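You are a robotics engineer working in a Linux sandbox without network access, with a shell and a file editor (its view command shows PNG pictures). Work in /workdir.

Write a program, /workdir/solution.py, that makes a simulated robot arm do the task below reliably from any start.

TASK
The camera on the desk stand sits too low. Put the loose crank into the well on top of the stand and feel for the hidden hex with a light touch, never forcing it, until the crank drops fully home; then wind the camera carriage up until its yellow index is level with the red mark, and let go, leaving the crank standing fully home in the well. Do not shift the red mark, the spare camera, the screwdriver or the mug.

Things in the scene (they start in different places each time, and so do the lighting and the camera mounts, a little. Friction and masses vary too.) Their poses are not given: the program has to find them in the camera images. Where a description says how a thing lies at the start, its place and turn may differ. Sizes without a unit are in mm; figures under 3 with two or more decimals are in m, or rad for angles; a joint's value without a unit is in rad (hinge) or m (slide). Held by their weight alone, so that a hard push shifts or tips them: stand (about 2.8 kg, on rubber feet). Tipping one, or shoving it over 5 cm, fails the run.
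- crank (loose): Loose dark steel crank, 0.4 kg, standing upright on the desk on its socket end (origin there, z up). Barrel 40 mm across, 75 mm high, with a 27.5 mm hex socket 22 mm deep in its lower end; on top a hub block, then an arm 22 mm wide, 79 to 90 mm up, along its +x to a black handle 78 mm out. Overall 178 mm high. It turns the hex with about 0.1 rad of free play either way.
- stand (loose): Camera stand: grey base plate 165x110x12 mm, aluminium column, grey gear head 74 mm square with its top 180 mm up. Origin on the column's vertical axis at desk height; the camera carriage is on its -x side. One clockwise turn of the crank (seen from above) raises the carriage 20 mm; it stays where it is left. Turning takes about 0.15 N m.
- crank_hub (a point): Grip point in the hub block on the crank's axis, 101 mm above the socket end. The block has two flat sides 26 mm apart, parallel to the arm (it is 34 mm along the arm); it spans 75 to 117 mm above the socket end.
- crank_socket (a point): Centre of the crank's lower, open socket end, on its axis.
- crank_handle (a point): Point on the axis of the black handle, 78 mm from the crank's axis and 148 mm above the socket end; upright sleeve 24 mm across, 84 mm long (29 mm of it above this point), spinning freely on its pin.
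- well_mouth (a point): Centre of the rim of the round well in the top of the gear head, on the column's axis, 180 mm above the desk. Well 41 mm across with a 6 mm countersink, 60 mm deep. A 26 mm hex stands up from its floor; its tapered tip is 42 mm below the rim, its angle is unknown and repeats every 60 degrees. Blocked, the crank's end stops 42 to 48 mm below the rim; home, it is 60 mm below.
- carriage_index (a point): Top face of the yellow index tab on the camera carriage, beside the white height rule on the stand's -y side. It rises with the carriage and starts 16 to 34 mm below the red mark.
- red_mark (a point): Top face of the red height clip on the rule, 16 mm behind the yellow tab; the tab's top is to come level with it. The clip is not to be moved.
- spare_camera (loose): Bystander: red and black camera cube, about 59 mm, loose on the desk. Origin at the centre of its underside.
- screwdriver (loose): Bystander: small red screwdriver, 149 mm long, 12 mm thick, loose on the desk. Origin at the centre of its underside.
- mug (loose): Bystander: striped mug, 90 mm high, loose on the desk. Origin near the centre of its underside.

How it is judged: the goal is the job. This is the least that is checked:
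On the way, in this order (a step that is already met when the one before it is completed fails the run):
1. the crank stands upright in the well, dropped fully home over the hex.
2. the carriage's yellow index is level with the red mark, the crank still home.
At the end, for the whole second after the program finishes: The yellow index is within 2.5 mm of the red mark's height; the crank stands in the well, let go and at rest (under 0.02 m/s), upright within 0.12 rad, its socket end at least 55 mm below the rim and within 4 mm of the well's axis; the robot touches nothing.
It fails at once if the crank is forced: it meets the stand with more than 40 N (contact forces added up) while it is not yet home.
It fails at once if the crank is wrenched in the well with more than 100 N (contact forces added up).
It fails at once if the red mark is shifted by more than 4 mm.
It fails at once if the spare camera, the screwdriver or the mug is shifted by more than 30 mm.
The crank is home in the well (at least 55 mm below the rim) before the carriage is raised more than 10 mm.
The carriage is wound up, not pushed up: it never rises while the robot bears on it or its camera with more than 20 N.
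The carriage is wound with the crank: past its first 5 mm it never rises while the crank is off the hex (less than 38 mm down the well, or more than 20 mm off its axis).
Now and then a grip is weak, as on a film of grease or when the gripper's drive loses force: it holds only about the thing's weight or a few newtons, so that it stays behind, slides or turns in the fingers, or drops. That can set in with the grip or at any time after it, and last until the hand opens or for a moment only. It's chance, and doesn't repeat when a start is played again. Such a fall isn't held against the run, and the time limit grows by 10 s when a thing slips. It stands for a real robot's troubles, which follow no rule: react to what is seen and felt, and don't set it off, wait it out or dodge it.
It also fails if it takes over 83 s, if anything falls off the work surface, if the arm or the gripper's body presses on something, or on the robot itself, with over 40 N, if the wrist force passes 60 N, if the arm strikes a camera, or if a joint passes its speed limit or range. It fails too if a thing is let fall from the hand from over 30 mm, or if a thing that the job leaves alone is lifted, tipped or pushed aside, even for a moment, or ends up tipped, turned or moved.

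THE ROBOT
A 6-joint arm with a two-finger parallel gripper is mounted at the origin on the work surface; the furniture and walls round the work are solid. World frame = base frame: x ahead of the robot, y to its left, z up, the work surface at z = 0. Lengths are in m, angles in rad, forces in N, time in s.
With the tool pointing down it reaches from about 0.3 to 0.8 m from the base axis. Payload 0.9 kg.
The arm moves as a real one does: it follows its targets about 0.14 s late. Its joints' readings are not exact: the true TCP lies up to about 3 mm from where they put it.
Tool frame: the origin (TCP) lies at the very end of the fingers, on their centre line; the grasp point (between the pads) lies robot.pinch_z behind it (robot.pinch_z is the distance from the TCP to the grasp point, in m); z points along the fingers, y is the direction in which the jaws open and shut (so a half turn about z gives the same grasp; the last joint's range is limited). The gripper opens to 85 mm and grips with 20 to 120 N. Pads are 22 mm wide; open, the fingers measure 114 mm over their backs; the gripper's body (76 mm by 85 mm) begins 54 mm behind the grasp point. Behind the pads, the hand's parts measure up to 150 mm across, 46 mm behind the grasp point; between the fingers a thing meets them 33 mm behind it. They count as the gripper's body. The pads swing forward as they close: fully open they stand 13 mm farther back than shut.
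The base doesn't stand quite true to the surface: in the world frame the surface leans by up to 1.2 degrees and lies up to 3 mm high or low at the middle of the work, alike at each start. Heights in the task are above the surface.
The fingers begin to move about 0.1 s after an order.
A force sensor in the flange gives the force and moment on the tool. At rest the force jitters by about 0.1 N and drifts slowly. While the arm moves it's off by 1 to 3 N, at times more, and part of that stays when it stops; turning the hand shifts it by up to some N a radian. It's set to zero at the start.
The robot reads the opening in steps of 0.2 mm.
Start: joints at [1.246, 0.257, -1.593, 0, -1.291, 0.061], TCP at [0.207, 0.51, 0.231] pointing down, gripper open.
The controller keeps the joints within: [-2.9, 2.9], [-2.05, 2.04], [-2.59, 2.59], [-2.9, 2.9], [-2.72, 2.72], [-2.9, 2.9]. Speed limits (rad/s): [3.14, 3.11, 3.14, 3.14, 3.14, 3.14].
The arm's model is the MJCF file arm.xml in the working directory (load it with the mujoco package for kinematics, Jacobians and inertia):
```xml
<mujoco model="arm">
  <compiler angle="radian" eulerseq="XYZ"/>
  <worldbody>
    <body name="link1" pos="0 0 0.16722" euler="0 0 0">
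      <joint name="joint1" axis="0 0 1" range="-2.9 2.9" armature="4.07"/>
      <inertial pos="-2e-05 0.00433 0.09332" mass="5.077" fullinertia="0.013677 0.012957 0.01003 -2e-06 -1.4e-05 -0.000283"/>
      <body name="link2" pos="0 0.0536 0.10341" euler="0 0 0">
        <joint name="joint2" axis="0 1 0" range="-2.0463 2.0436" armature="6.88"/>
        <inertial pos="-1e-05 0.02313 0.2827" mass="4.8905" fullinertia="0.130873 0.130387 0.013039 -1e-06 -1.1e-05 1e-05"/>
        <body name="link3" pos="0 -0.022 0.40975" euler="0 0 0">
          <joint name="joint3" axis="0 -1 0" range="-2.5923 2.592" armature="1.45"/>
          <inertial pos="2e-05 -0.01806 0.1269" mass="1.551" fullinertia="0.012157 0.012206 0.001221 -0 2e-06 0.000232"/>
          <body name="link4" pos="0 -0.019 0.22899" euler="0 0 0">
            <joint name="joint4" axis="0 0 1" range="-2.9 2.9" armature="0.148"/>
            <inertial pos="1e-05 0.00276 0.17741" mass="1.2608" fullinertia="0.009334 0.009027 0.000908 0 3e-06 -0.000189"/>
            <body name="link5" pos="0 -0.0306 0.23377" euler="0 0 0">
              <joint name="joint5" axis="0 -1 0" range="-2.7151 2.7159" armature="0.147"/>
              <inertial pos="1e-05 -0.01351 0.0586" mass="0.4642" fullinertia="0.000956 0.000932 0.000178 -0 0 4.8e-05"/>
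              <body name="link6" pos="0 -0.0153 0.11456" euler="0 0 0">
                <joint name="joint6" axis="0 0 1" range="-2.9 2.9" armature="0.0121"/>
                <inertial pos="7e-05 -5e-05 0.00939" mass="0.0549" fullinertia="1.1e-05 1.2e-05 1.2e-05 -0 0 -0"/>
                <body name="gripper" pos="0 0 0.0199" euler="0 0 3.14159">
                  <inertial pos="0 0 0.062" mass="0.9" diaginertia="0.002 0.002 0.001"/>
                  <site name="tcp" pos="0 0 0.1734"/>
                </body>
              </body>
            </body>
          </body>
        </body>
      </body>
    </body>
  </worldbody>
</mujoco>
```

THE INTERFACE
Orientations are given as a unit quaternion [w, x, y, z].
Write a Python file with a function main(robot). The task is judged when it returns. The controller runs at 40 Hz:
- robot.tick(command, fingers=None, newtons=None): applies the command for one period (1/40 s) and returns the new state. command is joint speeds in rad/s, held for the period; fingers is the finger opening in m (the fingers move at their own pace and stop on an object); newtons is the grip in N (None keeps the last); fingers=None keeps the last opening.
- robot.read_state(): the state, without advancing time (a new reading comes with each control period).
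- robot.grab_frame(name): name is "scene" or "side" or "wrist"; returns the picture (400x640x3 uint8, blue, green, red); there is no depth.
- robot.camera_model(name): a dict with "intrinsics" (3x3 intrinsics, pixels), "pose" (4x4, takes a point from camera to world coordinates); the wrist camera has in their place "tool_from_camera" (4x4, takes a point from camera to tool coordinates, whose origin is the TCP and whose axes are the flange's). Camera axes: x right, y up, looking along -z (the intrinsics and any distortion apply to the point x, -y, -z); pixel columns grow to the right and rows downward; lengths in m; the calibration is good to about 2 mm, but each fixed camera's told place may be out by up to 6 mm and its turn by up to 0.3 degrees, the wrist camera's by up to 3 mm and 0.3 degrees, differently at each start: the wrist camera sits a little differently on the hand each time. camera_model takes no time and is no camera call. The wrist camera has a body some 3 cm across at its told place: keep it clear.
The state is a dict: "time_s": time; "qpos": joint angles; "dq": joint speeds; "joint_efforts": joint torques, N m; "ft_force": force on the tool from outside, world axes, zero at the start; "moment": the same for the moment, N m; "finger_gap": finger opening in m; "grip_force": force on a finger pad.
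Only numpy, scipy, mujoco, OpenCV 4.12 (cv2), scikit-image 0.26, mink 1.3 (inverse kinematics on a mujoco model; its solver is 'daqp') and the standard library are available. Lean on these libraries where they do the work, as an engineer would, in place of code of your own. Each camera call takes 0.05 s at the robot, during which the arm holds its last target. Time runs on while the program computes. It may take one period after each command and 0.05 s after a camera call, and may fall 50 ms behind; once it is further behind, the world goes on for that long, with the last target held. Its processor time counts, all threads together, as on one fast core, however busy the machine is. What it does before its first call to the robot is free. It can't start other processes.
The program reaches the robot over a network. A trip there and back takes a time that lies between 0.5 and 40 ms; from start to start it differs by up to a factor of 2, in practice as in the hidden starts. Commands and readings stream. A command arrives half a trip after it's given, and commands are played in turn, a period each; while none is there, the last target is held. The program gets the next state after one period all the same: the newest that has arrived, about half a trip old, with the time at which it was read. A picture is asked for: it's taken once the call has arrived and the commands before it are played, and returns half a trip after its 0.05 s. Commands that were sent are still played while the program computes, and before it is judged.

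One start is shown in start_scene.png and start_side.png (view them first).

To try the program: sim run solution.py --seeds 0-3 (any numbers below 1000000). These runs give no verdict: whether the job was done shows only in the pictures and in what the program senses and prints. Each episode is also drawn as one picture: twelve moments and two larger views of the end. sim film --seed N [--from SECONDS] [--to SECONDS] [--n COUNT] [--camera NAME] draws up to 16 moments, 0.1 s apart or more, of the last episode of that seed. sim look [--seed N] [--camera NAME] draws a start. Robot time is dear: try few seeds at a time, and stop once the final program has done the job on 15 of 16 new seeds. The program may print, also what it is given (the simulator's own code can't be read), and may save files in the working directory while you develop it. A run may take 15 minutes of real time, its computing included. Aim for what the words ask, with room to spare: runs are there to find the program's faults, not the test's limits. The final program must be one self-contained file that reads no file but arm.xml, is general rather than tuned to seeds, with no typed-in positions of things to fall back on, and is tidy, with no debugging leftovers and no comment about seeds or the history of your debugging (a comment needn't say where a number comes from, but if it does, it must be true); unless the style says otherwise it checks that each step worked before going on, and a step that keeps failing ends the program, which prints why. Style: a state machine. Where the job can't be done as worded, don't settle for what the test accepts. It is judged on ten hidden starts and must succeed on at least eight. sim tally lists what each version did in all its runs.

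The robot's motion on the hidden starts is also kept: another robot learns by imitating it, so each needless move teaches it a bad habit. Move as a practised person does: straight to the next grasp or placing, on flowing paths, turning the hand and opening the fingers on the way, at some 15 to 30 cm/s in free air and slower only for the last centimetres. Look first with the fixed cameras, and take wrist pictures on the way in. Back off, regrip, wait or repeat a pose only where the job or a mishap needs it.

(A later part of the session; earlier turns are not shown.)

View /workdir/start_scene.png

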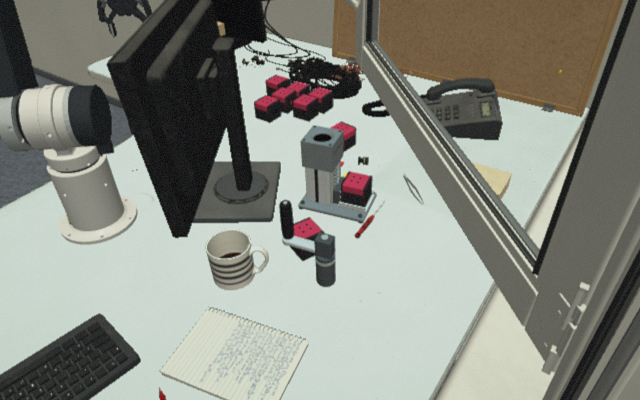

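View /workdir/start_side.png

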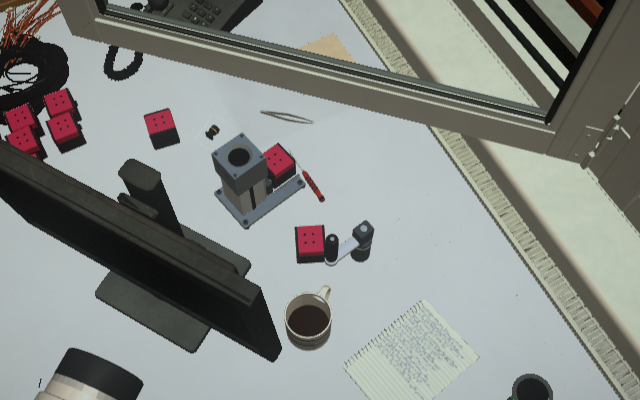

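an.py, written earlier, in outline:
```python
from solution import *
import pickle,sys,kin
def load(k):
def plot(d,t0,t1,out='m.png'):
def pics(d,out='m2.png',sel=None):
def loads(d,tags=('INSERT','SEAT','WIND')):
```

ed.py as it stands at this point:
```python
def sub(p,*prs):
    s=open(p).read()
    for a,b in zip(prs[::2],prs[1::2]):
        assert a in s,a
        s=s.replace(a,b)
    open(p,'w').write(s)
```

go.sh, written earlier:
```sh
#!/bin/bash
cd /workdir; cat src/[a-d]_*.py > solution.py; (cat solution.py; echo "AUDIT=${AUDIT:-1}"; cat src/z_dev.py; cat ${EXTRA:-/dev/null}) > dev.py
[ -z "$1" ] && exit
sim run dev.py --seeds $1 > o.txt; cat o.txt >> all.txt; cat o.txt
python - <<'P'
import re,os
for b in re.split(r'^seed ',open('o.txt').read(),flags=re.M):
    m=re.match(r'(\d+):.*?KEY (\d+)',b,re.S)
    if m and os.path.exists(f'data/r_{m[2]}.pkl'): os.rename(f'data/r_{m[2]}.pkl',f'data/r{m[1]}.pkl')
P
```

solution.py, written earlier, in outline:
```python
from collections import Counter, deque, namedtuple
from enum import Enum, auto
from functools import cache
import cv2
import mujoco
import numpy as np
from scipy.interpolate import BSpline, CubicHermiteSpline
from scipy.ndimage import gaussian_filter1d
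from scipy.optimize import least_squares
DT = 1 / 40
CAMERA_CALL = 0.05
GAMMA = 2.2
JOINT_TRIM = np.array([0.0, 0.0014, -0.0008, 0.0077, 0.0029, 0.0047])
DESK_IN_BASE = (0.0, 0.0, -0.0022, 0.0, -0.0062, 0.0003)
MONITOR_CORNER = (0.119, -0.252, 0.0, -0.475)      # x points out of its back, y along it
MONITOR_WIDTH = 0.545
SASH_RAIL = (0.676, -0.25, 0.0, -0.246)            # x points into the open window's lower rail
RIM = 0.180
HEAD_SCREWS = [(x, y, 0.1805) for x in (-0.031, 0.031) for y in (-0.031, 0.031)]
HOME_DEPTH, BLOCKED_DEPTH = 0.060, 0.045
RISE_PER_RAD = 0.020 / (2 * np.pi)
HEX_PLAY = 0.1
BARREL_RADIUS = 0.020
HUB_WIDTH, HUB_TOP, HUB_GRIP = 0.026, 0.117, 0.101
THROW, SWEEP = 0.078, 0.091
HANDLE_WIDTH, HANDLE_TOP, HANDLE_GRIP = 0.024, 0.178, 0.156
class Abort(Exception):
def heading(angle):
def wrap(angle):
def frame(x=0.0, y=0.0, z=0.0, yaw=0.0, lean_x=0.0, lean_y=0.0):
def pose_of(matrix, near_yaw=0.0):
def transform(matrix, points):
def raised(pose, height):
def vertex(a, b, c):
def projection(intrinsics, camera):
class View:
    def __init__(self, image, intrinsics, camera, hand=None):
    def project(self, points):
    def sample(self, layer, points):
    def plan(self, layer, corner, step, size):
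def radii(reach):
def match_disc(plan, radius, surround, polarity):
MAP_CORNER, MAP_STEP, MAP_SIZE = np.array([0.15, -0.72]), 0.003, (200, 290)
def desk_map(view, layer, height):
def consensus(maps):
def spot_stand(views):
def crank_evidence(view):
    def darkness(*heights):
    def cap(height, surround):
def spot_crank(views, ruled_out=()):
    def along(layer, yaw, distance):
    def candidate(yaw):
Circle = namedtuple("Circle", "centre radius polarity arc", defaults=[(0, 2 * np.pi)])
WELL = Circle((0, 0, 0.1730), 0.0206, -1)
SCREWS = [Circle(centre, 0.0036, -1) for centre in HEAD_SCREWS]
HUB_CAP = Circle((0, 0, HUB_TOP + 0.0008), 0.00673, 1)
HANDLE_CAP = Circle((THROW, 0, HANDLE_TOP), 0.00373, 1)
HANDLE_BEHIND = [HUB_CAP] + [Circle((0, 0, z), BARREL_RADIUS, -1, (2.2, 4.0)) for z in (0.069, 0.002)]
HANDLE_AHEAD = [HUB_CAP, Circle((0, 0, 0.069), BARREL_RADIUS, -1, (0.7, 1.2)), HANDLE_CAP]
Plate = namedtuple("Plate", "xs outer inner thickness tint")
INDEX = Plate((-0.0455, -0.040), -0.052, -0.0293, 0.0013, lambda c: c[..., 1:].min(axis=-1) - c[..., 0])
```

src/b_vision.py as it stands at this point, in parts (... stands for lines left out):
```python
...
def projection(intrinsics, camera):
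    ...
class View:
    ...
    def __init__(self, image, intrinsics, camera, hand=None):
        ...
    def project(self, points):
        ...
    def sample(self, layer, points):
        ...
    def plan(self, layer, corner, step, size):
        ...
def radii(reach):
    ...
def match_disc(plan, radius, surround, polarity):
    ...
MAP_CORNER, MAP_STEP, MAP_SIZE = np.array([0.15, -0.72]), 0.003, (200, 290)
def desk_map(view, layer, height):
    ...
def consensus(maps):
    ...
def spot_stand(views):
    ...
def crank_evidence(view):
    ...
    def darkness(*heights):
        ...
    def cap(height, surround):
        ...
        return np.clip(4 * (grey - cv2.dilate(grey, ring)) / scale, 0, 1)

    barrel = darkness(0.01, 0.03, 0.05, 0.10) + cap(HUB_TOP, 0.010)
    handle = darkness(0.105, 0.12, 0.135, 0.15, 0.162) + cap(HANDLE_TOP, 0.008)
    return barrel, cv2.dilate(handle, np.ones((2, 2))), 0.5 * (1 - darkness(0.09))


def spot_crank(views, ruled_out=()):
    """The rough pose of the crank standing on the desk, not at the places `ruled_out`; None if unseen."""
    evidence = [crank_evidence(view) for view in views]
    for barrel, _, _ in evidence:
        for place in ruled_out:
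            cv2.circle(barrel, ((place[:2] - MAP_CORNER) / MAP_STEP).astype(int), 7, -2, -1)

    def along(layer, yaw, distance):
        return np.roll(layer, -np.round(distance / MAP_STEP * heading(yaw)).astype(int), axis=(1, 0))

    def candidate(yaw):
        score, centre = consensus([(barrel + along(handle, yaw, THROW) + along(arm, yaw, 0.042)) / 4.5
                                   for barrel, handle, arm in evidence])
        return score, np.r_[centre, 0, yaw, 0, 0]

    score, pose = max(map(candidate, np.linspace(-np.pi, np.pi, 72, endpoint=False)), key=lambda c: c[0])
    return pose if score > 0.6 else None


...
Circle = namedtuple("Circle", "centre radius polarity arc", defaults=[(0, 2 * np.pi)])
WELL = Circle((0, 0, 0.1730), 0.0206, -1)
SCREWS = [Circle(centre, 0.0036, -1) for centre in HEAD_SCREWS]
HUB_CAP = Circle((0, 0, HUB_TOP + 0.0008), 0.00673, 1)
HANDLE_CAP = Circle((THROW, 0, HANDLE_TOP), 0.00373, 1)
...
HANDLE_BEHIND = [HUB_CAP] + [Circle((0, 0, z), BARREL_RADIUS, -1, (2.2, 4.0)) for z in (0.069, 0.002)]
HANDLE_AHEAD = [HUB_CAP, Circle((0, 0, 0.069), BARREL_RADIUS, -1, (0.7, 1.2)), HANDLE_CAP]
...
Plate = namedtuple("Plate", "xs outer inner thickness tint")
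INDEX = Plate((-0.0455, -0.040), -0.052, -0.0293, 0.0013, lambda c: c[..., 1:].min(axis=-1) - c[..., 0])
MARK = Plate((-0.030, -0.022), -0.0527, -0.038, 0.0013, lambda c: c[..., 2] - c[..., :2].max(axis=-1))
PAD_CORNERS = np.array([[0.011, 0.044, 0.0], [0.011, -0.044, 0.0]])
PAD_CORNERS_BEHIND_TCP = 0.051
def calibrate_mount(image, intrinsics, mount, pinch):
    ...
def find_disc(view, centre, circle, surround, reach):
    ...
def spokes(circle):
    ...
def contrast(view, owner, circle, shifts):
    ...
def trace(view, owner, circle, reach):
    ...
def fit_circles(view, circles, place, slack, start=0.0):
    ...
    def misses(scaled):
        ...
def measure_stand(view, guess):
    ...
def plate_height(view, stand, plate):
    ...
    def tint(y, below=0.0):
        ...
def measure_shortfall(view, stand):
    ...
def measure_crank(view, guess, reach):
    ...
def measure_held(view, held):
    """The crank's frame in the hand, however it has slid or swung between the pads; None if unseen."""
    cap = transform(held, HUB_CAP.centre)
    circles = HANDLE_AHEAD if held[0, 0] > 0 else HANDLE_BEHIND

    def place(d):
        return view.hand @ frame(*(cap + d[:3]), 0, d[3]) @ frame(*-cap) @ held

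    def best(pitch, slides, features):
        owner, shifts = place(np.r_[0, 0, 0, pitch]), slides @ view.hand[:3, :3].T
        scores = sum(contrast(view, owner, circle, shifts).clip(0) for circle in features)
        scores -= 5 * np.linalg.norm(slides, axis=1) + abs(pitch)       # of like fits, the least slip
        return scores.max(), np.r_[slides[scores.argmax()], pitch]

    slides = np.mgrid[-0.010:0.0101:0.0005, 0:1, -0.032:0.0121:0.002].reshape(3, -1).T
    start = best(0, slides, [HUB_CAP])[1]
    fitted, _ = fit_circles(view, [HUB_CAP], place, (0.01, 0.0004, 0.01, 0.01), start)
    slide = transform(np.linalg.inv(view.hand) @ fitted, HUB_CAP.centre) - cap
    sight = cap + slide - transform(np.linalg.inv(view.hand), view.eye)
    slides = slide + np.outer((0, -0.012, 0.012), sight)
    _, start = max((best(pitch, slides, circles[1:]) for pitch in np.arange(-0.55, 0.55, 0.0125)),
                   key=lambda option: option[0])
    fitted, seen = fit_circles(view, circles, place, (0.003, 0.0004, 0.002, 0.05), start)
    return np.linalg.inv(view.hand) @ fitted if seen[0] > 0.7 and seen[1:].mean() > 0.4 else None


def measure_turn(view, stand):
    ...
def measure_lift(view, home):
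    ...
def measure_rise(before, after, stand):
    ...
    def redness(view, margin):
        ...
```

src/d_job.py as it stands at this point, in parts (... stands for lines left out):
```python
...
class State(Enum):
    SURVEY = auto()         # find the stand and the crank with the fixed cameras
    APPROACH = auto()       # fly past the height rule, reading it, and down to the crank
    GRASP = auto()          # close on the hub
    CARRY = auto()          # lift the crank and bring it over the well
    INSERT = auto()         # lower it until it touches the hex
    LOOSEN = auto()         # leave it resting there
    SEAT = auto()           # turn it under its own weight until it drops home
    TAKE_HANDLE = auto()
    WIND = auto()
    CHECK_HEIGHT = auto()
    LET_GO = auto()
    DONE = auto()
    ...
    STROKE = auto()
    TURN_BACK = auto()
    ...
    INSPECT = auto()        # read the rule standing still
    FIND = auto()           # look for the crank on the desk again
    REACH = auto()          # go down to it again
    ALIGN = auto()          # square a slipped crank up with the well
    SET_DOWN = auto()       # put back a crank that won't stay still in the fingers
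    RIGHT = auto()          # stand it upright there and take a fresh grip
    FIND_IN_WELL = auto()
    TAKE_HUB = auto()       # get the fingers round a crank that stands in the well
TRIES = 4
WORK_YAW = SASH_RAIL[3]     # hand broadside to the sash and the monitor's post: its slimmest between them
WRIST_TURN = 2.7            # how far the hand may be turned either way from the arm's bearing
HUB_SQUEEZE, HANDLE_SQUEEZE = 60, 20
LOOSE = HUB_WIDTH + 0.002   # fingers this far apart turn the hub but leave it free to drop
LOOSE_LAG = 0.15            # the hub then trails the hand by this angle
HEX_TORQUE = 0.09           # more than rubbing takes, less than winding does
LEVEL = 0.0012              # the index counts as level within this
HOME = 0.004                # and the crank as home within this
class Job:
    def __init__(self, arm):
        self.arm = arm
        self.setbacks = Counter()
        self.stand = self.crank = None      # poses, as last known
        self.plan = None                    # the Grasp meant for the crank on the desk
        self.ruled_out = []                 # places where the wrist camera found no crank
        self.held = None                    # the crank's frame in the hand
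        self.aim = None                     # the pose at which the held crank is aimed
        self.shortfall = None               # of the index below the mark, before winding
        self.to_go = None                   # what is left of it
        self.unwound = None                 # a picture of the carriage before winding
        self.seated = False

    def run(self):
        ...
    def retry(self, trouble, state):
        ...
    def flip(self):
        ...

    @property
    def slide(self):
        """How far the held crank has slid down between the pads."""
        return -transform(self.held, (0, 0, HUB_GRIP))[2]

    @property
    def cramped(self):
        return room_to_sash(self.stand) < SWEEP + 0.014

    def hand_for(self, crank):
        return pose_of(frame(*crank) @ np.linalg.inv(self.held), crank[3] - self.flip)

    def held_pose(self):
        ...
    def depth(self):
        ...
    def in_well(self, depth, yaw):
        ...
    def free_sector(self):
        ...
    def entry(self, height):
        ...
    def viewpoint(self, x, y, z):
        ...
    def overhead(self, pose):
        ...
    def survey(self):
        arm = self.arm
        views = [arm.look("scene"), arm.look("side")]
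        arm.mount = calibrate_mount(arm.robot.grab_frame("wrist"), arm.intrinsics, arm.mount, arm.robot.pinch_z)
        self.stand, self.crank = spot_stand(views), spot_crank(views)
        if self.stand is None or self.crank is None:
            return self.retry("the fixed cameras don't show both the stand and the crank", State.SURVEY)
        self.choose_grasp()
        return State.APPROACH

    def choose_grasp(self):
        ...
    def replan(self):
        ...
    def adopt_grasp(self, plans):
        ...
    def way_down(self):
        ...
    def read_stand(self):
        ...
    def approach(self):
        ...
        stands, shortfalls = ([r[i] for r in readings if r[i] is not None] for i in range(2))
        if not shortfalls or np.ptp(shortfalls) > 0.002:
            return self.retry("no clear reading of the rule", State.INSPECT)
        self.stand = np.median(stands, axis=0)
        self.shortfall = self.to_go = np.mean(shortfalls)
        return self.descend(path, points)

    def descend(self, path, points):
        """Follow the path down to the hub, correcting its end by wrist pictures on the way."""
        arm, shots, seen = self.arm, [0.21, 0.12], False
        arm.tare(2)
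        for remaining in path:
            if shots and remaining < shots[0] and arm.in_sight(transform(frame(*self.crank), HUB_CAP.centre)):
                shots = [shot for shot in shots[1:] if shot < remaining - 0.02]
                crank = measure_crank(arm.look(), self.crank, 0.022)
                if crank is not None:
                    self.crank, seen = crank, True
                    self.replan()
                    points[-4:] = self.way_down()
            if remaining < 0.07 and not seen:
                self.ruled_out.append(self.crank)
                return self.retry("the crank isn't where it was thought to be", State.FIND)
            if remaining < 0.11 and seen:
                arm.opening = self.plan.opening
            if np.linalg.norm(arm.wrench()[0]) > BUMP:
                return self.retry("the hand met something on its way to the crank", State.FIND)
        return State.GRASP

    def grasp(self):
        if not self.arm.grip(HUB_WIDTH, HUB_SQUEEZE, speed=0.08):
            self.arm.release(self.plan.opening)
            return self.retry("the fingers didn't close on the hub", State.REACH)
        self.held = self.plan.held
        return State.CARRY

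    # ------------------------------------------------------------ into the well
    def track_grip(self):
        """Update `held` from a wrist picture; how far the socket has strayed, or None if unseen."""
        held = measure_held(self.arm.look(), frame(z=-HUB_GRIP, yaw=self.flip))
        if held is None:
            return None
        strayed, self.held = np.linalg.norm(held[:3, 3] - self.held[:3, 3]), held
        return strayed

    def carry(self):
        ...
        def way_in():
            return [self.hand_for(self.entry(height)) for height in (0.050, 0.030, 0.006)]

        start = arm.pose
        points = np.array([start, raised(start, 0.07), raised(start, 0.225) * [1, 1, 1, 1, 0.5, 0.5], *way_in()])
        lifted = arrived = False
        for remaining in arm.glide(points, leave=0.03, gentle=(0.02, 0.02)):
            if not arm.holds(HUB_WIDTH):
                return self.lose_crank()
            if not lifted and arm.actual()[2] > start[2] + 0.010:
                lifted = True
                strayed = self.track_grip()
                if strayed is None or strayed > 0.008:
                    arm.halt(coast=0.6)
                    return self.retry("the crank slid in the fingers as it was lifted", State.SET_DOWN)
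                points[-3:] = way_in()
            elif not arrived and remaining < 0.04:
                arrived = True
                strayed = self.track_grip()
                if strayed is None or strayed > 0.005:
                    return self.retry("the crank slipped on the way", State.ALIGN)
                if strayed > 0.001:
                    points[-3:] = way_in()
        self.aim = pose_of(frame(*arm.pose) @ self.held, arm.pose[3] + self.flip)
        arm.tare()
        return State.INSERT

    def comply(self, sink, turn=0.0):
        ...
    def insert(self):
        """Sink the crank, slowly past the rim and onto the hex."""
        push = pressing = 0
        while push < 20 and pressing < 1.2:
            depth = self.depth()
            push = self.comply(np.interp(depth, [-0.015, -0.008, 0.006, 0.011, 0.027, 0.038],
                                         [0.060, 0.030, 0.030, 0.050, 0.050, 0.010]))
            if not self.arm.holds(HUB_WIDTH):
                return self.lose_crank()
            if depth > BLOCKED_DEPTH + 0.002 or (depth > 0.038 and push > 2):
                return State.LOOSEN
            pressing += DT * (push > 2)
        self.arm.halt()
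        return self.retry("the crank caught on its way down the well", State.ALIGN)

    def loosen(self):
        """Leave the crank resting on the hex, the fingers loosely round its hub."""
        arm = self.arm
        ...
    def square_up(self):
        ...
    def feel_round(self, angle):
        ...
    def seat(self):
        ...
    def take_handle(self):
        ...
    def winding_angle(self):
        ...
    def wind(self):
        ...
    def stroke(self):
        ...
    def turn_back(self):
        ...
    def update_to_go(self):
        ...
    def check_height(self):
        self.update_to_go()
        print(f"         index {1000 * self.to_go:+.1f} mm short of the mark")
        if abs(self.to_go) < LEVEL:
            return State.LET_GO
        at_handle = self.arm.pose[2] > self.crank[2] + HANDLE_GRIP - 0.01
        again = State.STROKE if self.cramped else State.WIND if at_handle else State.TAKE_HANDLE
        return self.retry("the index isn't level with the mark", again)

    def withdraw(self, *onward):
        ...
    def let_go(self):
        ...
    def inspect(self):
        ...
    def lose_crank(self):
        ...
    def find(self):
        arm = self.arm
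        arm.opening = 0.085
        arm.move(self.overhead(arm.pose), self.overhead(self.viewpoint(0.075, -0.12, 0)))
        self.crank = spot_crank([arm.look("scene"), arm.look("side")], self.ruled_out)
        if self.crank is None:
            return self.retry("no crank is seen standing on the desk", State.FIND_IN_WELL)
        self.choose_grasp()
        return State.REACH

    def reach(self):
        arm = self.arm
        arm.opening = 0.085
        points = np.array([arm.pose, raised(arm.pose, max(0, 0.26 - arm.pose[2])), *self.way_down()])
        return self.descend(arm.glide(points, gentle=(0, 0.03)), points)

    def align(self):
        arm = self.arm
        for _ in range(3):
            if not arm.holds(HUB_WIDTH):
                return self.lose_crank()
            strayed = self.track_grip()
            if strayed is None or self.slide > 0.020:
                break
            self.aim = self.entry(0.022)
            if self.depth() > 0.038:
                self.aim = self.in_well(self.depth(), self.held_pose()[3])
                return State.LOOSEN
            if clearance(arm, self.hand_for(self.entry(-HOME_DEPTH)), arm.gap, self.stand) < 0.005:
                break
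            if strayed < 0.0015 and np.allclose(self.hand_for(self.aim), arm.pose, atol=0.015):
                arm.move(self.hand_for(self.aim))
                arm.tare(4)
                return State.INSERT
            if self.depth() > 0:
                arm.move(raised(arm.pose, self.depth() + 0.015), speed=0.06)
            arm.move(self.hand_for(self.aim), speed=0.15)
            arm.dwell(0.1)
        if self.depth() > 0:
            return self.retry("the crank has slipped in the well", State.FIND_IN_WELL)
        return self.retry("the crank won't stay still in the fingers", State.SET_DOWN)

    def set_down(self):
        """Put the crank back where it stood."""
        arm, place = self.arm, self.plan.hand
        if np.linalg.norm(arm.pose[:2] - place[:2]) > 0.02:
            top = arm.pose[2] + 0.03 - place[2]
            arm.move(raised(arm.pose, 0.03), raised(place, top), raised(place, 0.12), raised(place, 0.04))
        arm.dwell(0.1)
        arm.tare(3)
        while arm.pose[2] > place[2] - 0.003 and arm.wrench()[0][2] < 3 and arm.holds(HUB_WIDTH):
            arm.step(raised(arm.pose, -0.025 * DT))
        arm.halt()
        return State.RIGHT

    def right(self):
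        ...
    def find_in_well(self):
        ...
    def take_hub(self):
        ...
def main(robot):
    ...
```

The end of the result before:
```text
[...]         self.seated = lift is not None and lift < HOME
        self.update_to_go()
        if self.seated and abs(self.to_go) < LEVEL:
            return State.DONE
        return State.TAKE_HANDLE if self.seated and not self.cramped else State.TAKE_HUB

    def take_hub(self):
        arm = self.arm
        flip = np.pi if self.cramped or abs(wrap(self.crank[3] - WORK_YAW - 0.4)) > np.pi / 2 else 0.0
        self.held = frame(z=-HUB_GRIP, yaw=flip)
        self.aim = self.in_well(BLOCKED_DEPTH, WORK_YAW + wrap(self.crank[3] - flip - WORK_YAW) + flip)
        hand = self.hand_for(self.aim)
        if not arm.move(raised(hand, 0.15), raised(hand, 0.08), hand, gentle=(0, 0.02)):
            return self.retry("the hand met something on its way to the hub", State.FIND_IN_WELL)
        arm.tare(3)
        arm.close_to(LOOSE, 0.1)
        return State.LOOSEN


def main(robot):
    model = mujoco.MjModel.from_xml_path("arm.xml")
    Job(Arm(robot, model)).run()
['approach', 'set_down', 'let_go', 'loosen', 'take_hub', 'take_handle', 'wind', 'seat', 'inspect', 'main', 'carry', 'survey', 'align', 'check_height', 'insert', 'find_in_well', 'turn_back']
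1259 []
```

```bash
cd /workdir && python - <<'E'
from an import *
for k in (0,2,3,4,5,6,7,8,9,11,12,16,22,1):
    d=load(k);g=[[l['s']['grip_force'] for l in d['log'] if l['tag']==t] for t in('CARRY','INSERT','WIND')]
    print(k,[(round(min(x),1),round(max(x),1)) for x in g if x])
import solution as S
c=S.consensus;sc=[]
def cc(m): r=c(m);sc.append(r[0]);return r
S.consensus=cc;DK=np.linalg.inv(frame(*DESK_IN_BASE));o=[]
for k in range(24):
    d=pickle.load(open(f'data/s{k}.pkl','rb'));V=[View(d[n][0],d[n][1]['intrinsics'],DK@d[n][1]['pose']) for n in('scene','side')]
    sc.clear();spot_stand(V);p=spot_crank(V);a=(sc[0],max(sc[1:]));sc.clear();spot_crank(V,[p]);o.append((*a,max(sc)))
print(np.array(o).T)
E
```

```text
0 [(58.9, 60.6), (59.1, 59.4), (22.1, 23.4)]
2 [(58.2, 59.2), (57.2, 59.9)]
3 [(58.6, 59.4), (59.0, 59.7), (19.8, 24.0)]
4 [(49.4, 64.7), (64.7, 64.8), (21.7, 25.4)]
5 [(59.1, 60.9), (59.3, 61.2), (22.1, 23.6)]
6 [(59.0, 60.6), (59.1, 61.3), (21.6, 24.2)]
7 [(58.4, 59.3), (59.3, 59.6), (20.8, 22.8)]
8 [(0.0, 59.1), (59.0, 59.7), (0.0, 23.4)]
9 [(58.3, 59.0), (59.0, 59.5), (20.7, 22.0)]
11 [(58.9, 60.3)]
12 [(58.4, 59.2), (59.2, 59.5), (20.2, 22.3)]
16 [(0.0, 60.9), (0.0, 59.6), (20.7, 23.2)]
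22 [(4.4, 59.3), (59.0, 59.4), (20.5, 22.2)]
1 [(0.1, 66.9), (0.0, 66.9), (20.7, 21.9)]
[[0.85 0.91 0.89 0.88 0.91 0.89 0.88 0.89 0.85 0.86 0.87 0.85 0.87 0.89 0.87 0.9  0.87 0.86 0.88 0.87 0.89 0.85 0.88 0.86]
 [0.75 0.87 0.9  0.82 0.93 0.86 0.78 0.82 0.86 0.84 0.74 0.82 0.8  0.88 0.84 0.93 0.83 0.71 0.74 0.79 0.81 0.67 0.97 0.78]
 [0.57 0.61 0.72 0.64 0.74 0.63 0.63 0.72 0.62 0.66 0.62 0.68 0.62 0.67 0.62 0.75 0.63 0.59 0.59 0.65 0.61 0.62 0.72 0.6 ]]
```

```bash
cd /workdir && python - <<'E'
from an import *
import solution as S
c=S.consensus;sc=[]
def cc(m): r=c(m);sc.append(r[0]);return r
S.consensus=cc;DK=np.linalg.inv(frame(*DESK_IN_BASE));o=[]
for k in range(24):
    d=pickle.load(open(f'data/s{k}.pkl','rb'));V=[View(d[n][0],d[n][1]['intrinsics'],DK@d[n][1]['pose']) for n in('scene','side')]
    sc.clear();st=spot_stand(V);p=spot_crank(V);a=max(sc[1:]);sc.clear();S.__dict__['x']=0;q=spot_crank(V,[p])
    if q is not None: print(k,'%.2f %.2f'%(a,max(sc)),p[[0,1,3]],q[[0,1,3]],'to true %.3f to stand %.3f mon %.3f'%(np.linalg.norm((p-q)[:2]),np.linalg.norm((st-q)[:2]),transform(np.linalg.inv(frame(*MONITOR_CORNER)),q[:3])[0]),'true: %.3f %.3f'%(np.linalg.norm((st-p)[:2]),transform(np.linalg.inv(frame(*MONITOR_CORNER)),p[:3])[0]))
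E
```

```text
1 0.87 0.61 [ 0.44 -0.5   0.87] [ 0.54 -0.37 -2.18] to true 0.156 to stand 0.139 mon 0.431 true: 0.266 0.402
2 0.90 0.72 [ 0.44 -0.34  0.17] [ 0.44 -0.32  0.  ] to true 0.020 to stand 0.154 mon 0.317 true: 0.160 0.327
3 0.82 0.64 [ 0.34 -0.39  1.83] [ 0.36 -0.37  2.09] to true 0.020 to stand 0.312 mon 0.271 true: 0.331 0.261
4 0.93 0.74 [ 0.47 -0.38  2.01] [ 0.48 -0.24 -2.01] to true 0.146 to stand 0.038 mon 0.311 true: 0.183 0.376
5 0.86 0.63 [ 0.51 -0.3  -0.26] [ 0.57 -0.24 -1.31] to true 0.088 to stand 0.105 mon 0.392 true: 0.165 0.368
6 0.78 0.63 [ 0.46 -0.32 -0.26] [ 0.68 -0.72  1.31] to true 0.449 to stand 0.599 mon 0.714 true: 0.190 0.339
7 0.82 0.72 [ 0.46 -0.27 -1.75] [ 0.48 -0.27 -2.09] to true 0.021 to stand 0.146 mon 0.328 true: 0.150 0.307
8 0.86 0.62 [ 0.49 -0.42 -2.62] [ 0.56 -0.67 -0.44] to true 0.258 to stand 0.547 mon 0.587 true: 0.294 0.413
9 0.84 0.66 [ 0.53 -0.39  1.66] [ 0.55 -0.38  1.92] to true 0.027 to stand 0.289 mon 0.441 true: 0.302 0.428
10 0.74 0.62 [ 0.36 -0.31 -0.35] [ 0.38 -0.3  -0.61] to true 0.022 to stand 0.228 mon 0.256 true: 0.248 0.245
11 0.82 0.68 [ 0.37 -0.27 -1.22] [ 0.42 -0.27 -1.75] to true 0.050 to stand 0.069 mon 0.280 true: 0.117 0.235
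12 0.80 0.62 [ 0.53 -0.46  0.96] [ 0.68 -0.67  1.31] to true 0.253 to stand 0.539 mon 0.688 true: 0.311 0.464
13 0.88 0.67 [ 0.31 -0.32 -0.96] [ 0.3  -0.43  0.79] to true 0.117 to stand 0.260 mon 0.247 true: 0.184 0.203
14 0.84 0.62 [ 0.48 -0.42 -2.36] [ 0.39 -0.37 -0.52] to true 0.107 to stand 0.194 mon 0.294 true: 0.195 0.401
15 0.93 0.75 [ 0.43 -0.44  1.4 ] [ 0.38 -0.33 -0.44] to true 0.123 to stand 0.234 mon 0.263 true: 0.289 0.363
16 0.83 0.63 [ 0.52 -0.41  1.48] [ 0.73 -0.7   2.36] to true 0.357 to stand 0.646 mon 0.748 true: 0.327 0.428
19 0.79 0.65 [ 0.47 -0.31  2.53] [ 0.35 -0.32  0.7 ] to true 0.122 to stand 0.278 mon 0.236 true: 0.201 0.339
20 0.81 0.61 [ 0.41 -0.38  1.22] [ 0.7  -0.72 -1.13] to true 0.440 to stand 0.618 mon 0.726 true: 0.291 0.318
21 0.67 0.62 [ 0.48 -0.41  0.7 ] [ 0.55 -0.67 -0.44] to true 0.270 to stand 0.530 mon 0.574 true: 0.273 0.392
22 0.97 0.72 [ 0.47 -0.29 -2.53] [ 0.35 -0.29 -0.79] to true 0.116 to stand 0.182 mon 0.226 true: 0.113 0.331
23 0.78 0.60 [ 0.51 -0.28 -0.52] [ 0.52 -0.27 -0.87] to true 0.022 to stand 0.189 mon 0.365 true: 0.206 0.359
```

```bash
cd /workdir && python - <<'E'
from ed import sub
sub('src/b_vision.py','''def spot_crank(views, ruled_out=()):
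    """The rough pose of the crank standing on the desk, not at the places `ruled_out`; None if unseen."""
    evidence = [crank_evidence(view) for view in views]
    for barrel, _, _ in evidence:
        for place in ruled_out:
            cv2.circle(barrel, ((place[:2] - MAP_CORNER) / MAP_STEP).astype(int), 7, -2, -1)
''','''def spot_crank(views, stand, ruled_out):
    """The likeliest pose of a crank standing within reach, not at the places `ruled_out`; None if unseen."""
    places = MAP_CORNER + MAP_STEP * np.indices(MAP_SIZE).T
    barred = (np.linalg.norm(places, axis=2) > 0.8) | (np.linalg.norm(places - stand[:2], axis=2) < 0.075)
    for place in ruled_out:
        barred |= np.linalg.norm(places - place[:2], axis=2) < 0.03
    evidence = [(barrel - 2 * barred.astype(np.float32), handle, arm)
                for barrel, handle, arm in map(crank_evidence, views)]
''','return pose if score > 0.6 else None','return pose if score > 0.55 else None','seen[1:].mean() > 0.4','seen[1:].max() > 0.6')
sub('src/d_job.py','''        self.stand, self.crank = spot_stand(views), spot_crank(views)
        if self.stand is None or self.crank is None:
            return self.retry("the fixed cameras don't show both the stand and the crank", State.SURVEY)
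''','''        self.stand = spot_stand(views)
        if self.stand is None:
            return self.retry("the fixed cameras don't show the stand", State.SURVEY)
        self.crank = spot_crank(views, self.stand, self.ruled_out)
        if self.crank is None:
            return self.retry("the fixed cameras don't show the crank", State.SURVEY)
''','arm.look("side")], self.ruled_out)','arm.look("side")], self.stand, self.ruled_out)',
'[0.21, 0.12], False','[0.21, 0.12, 0.09], False','''                    self.crank, seen = crank, True
''','''                    self.crank, seen, shots = crank, True, shots[:-1] if not seen else shots
''','''if remaining < 0.07 and not seen:''','''if remaining < 0.06 and not seen:''',
'''"the crank isn't where it was thought to be"''','''"no standing crank is found where one was expected"''',
'''        self.aim = None                     # the pose''','''        self.pad_force = None               # the grip's force when `held` was last measured
        self.aim = None                     # the pose''',
'''    @property
    def cramped(self):''','''    @property
    def grip_gave(self):
        """Whether the force on the pads tells of a slip since `held` was last measured."""
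        return abs(self.arm.state["grip_force"] - self.pad_force) > 3.5

    @property
    def cramped(self):''','''        held = measure_held(self.arm.look(), frame(z=-HUB_GRIP, yaw=self.flip))
''','''        self.pad_force = self.arm.state["grip_force"]
        held = measure_held(self.arm.look(), frame(z=-HUB_GRIP, yaw=self.flip))
''','''                    points[-3:] = way_in()
        self.aim = pose_of(frame(*arm.pose) @ self.held, arm.pose[3] + self.flip)
        arm.tare()
''','''                    points[-3:] = way_in()
            elif arrived and self.grip_gave:
                arm.halt()
                return self.retry("the crank slipped on the way", State.ALIGN)
        arm.tare()
''','''        push = pressing = 0
        while push < 20 and pressing < 1.2:
''','''        arm, push, pressing = self.arm, 0, 0
        self.aim = pose_of(frame(*arm.pose) @ self.held, arm.pose[3] + self.flip)
        while push < 20 and pressing < 1.2:
''','''            if not self.arm.holds(HUB_WIDTH):
                return self.lose_crank()
            if depth > BLOCKED_DEPTH + 0.002 or (depth > 0.038 and push > 2):
                return State.LOOSEN
            pressing += DT * (push > 2)
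        self.arm.halt()
''','''            if depth > BLOCKED_DEPTH + 0.002 or (depth > 0.038 and push > 2):
                return State.LOOSEN
            if self.grip_gave:
                arm.halt()
                return self.retry("the grip gave way over the well", State.ALIGN)
            pressing += DT * (push > 2)
        arm.halt()
        arm.move(raised(arm.pose, max(0, self.depth()) + 0.015), speed=0.06)
''','''        print(f"         index {1000 * self.to_go:+.1f} mm short of the mark")''','''        print(f"         the index is {-1000 * self.to_go:+.1f} mm from the mark")''')
s=open('src/d_job.py').read()
a=s.index("    def align(self):");b=s.index("    def set_down")
s=s[:a]+'''    def align(self):
        """Measure how the crank now hangs and bring it square over the well, unless it is in already."""
        arm = self.arm
        for _ in range(3):
            arm.dwell(0.15)
            if not arm.holds(HUB_WIDTH):
                return self.lose_crank()
            strayed = self.track_grip()
            if strayed is None:
                break
            crank = self.held_pose()
            if self.depth() > 0.008 and np.linalg.norm(crank[:2] - self.stand[:2]) < 0.008:
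                return State.INSERT
            over, home = (self.hand_for(self.entry(height)) for height in (0.022, -HOME_DEPTH))
            if self.slide > 0.020 or clearance(arm, home, arm.gap, self.stand) < 0.005:
                break
            settled = strayed < 0.0025 and np.allclose(over, arm.pose, atol=0.025)
            arm.move(raised(arm.pose, max(0, self.depth() + 0.020)), over, speed=0.15)
            if settled:
                arm.tare(4)
                return State.INSERT
        if self.depth() > 0.008:
            return self.retry("the crank slipped into the well", State.FIND_IN_WELL)
        return self.retry("the crank won't stay still in the fingers", State.SET_DOWN)

'''+s[b:]
a=s.index("    def descend(self");b=s.index("    def grasp(self)")
s=s[:a]+'''    def descend(self, path, points):
        """Follow the path down to the hub, correcting its end by two wrist pictures on the way."""
        arm, next_shot, sightings = self.arm, 0.21, 0
        arm.tare(2)
        for remaining in path:
            hub = transform(frame(*self.crank), HUB_CAP.centre)
            if 0.06 < remaining < next_shot and sightings < 2 and arm.in_sight(hub):
                next_shot = min(0.12, remaining - 0.03)
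                crank = measure_crank(arm.look(), self.crank, 0.022)
                if crank is not None:
                    self.crank, sightings = crank, sightings + 1
                    self.replan()
                    points[-4:] = self.way_down()
            if remaining < 0.06 and not sightings:
                self.ruled_out.append(self.crank)
                return self.retry("no standing crank is found where one was expected", State.FIND)
            if remaining < 0.11 and sightings:
                arm.opening = self.plan.opening
            if np.linalg.norm(arm.wrench()[0]) > BUMP:
                arm.halt()
                return self.retry("the hand met something on its way to the crank", State.FIND)
        return State.GRASP

'''+s[b:]
open('src/d_job.py','w').write(s)
E
./go.sh; python - <<'E'
from an import *
import time
DK=np.linalg.inv(frame(*DESK_IN_BASE));o=[]
for k in range(24):
    d=pickle.load(open(f'data/s{k}.pkl','rb'));V=[View(d[n][0],d[n][1]['intrinsics'],DK@d[n][1]['pose']) for n in('scene','side')]
    st=spot_stand(V);t=time.process_time();o.append(np.r_[spot_crank(V,st,[])[[0,1,3]],time.process_time()-t])
print(np.array(o).T)
d=load(2)
for i,p in enumerate(d['pics']):
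    if p['tag']=='TURN_BACK': h=measure_held(view(d,i),frame(z=-HUB_GRIP,yaw=np.pi));print(h is None or pose_of(h)*1e3)
E
python fake.py | cut -c1-200 | awk '{print $1,$2,$NF}' | tr '\n' ';'
(cat inj.py; echo "FAULTS=[('INSERT',24,0.0264,0,2)]") > e1.py; EXTRA=e1.py AUDIT=0 ./go.sh 21;  python an.py 21 8 20 CARRY ALIGN SEAT
```

View /workdir/m.png

```text
[[ 0.52  0.44  0.44  0.34  0.47  0.51  0.46  0.46  0.49  0.53  0.36  0.37  0.53  0.31  0.48  0.43  0.52  0.49  0.42  0.47  0.41  0.48  0.47  0.51]
 [-0.43 -0.5  -0.34 -0.39 -0.38 -0.3  -0.32 -0.27 -0.42 -0.39 -0.31 -0.27 -0.46 -0.32 -0.42 -0.44 -0.41 -0.33 -0.38 -0.31 -0.38 -0.41 -0.29 -0.28]
 [-2.88  0.87  0.17  1.83  2.01 -0.26 -0.26 -1.75 -2.62  1.66 -0.35 -1.22  0.96 -0.96 -2.36  1.4   1.48  2.88  2.53  2.53  1.22  0.7  -2.53 -0.52]
 [ 0.06  0.07  0.08  0.07  0.07  0.08  0.08  0.07  0.08  0.09  0.09  0.08  0.08  0.09  0.08  0.09  0.09  0.08  0.08  0.08  0.08  0.08  0.09  0.09]]
[    0.48    -0.15  -118.05 -3141.59     5.87    -0.  ]
0 [] 2;1 [] 2;2 [] 2;3 [] 2;4 [] 2;5 [] 2;6 [] 2;7 [] 2;8 [] 2;9 [] 2;10 [] 2;11 [] 2;12 [] 2;13 [] 2;14 [] 2;15 [] 2;16 [] 2;17 [] 2;18 [] 2;19 [] 2;20 [] 2;21 [] 2;22 [] 2;23 [] 2;seed 21: ran (22.07 s, 0.06 s of it while the program computed)
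  peaks (forces smoothed over 0.04 s; joint_speed as a share of its limit): {'wrist_N': 7.14, 'joint_speed': 0.46}
  printed:
    KEY 104190
      0.0 s  SURVEY
      0.1 s  APPROACH
      6.6 s  GRASP
      7.1 s  CARRY
      9.6 s  INSERT
       inject INSERT 0.0264 10.1667
             the grip gave way over the well
     10.3 s  ALIGN
     10.5 s  INSERT
     11.5 s  LOOSEN
     12.2 s  SEAT
     13.1 s  TAKE_HANDLE
     14.7 s  WIND
     19.6 s  CHECK_HEIGHT
             the index is +0.2 mm from the mark
     19.6 s  LET_GO
    Done: the index is level with the mark and the crank stands home in the well.
    END 20.7667 0.02648988704151199
seed 21 drawn, picture: /workdir/pics/film_49_21.png
1 run
cpu [0.018, 0.028, 0.035, 0.048, 0.049, 0.054, 0.058, 0.111] 0.0011446125000000862
```

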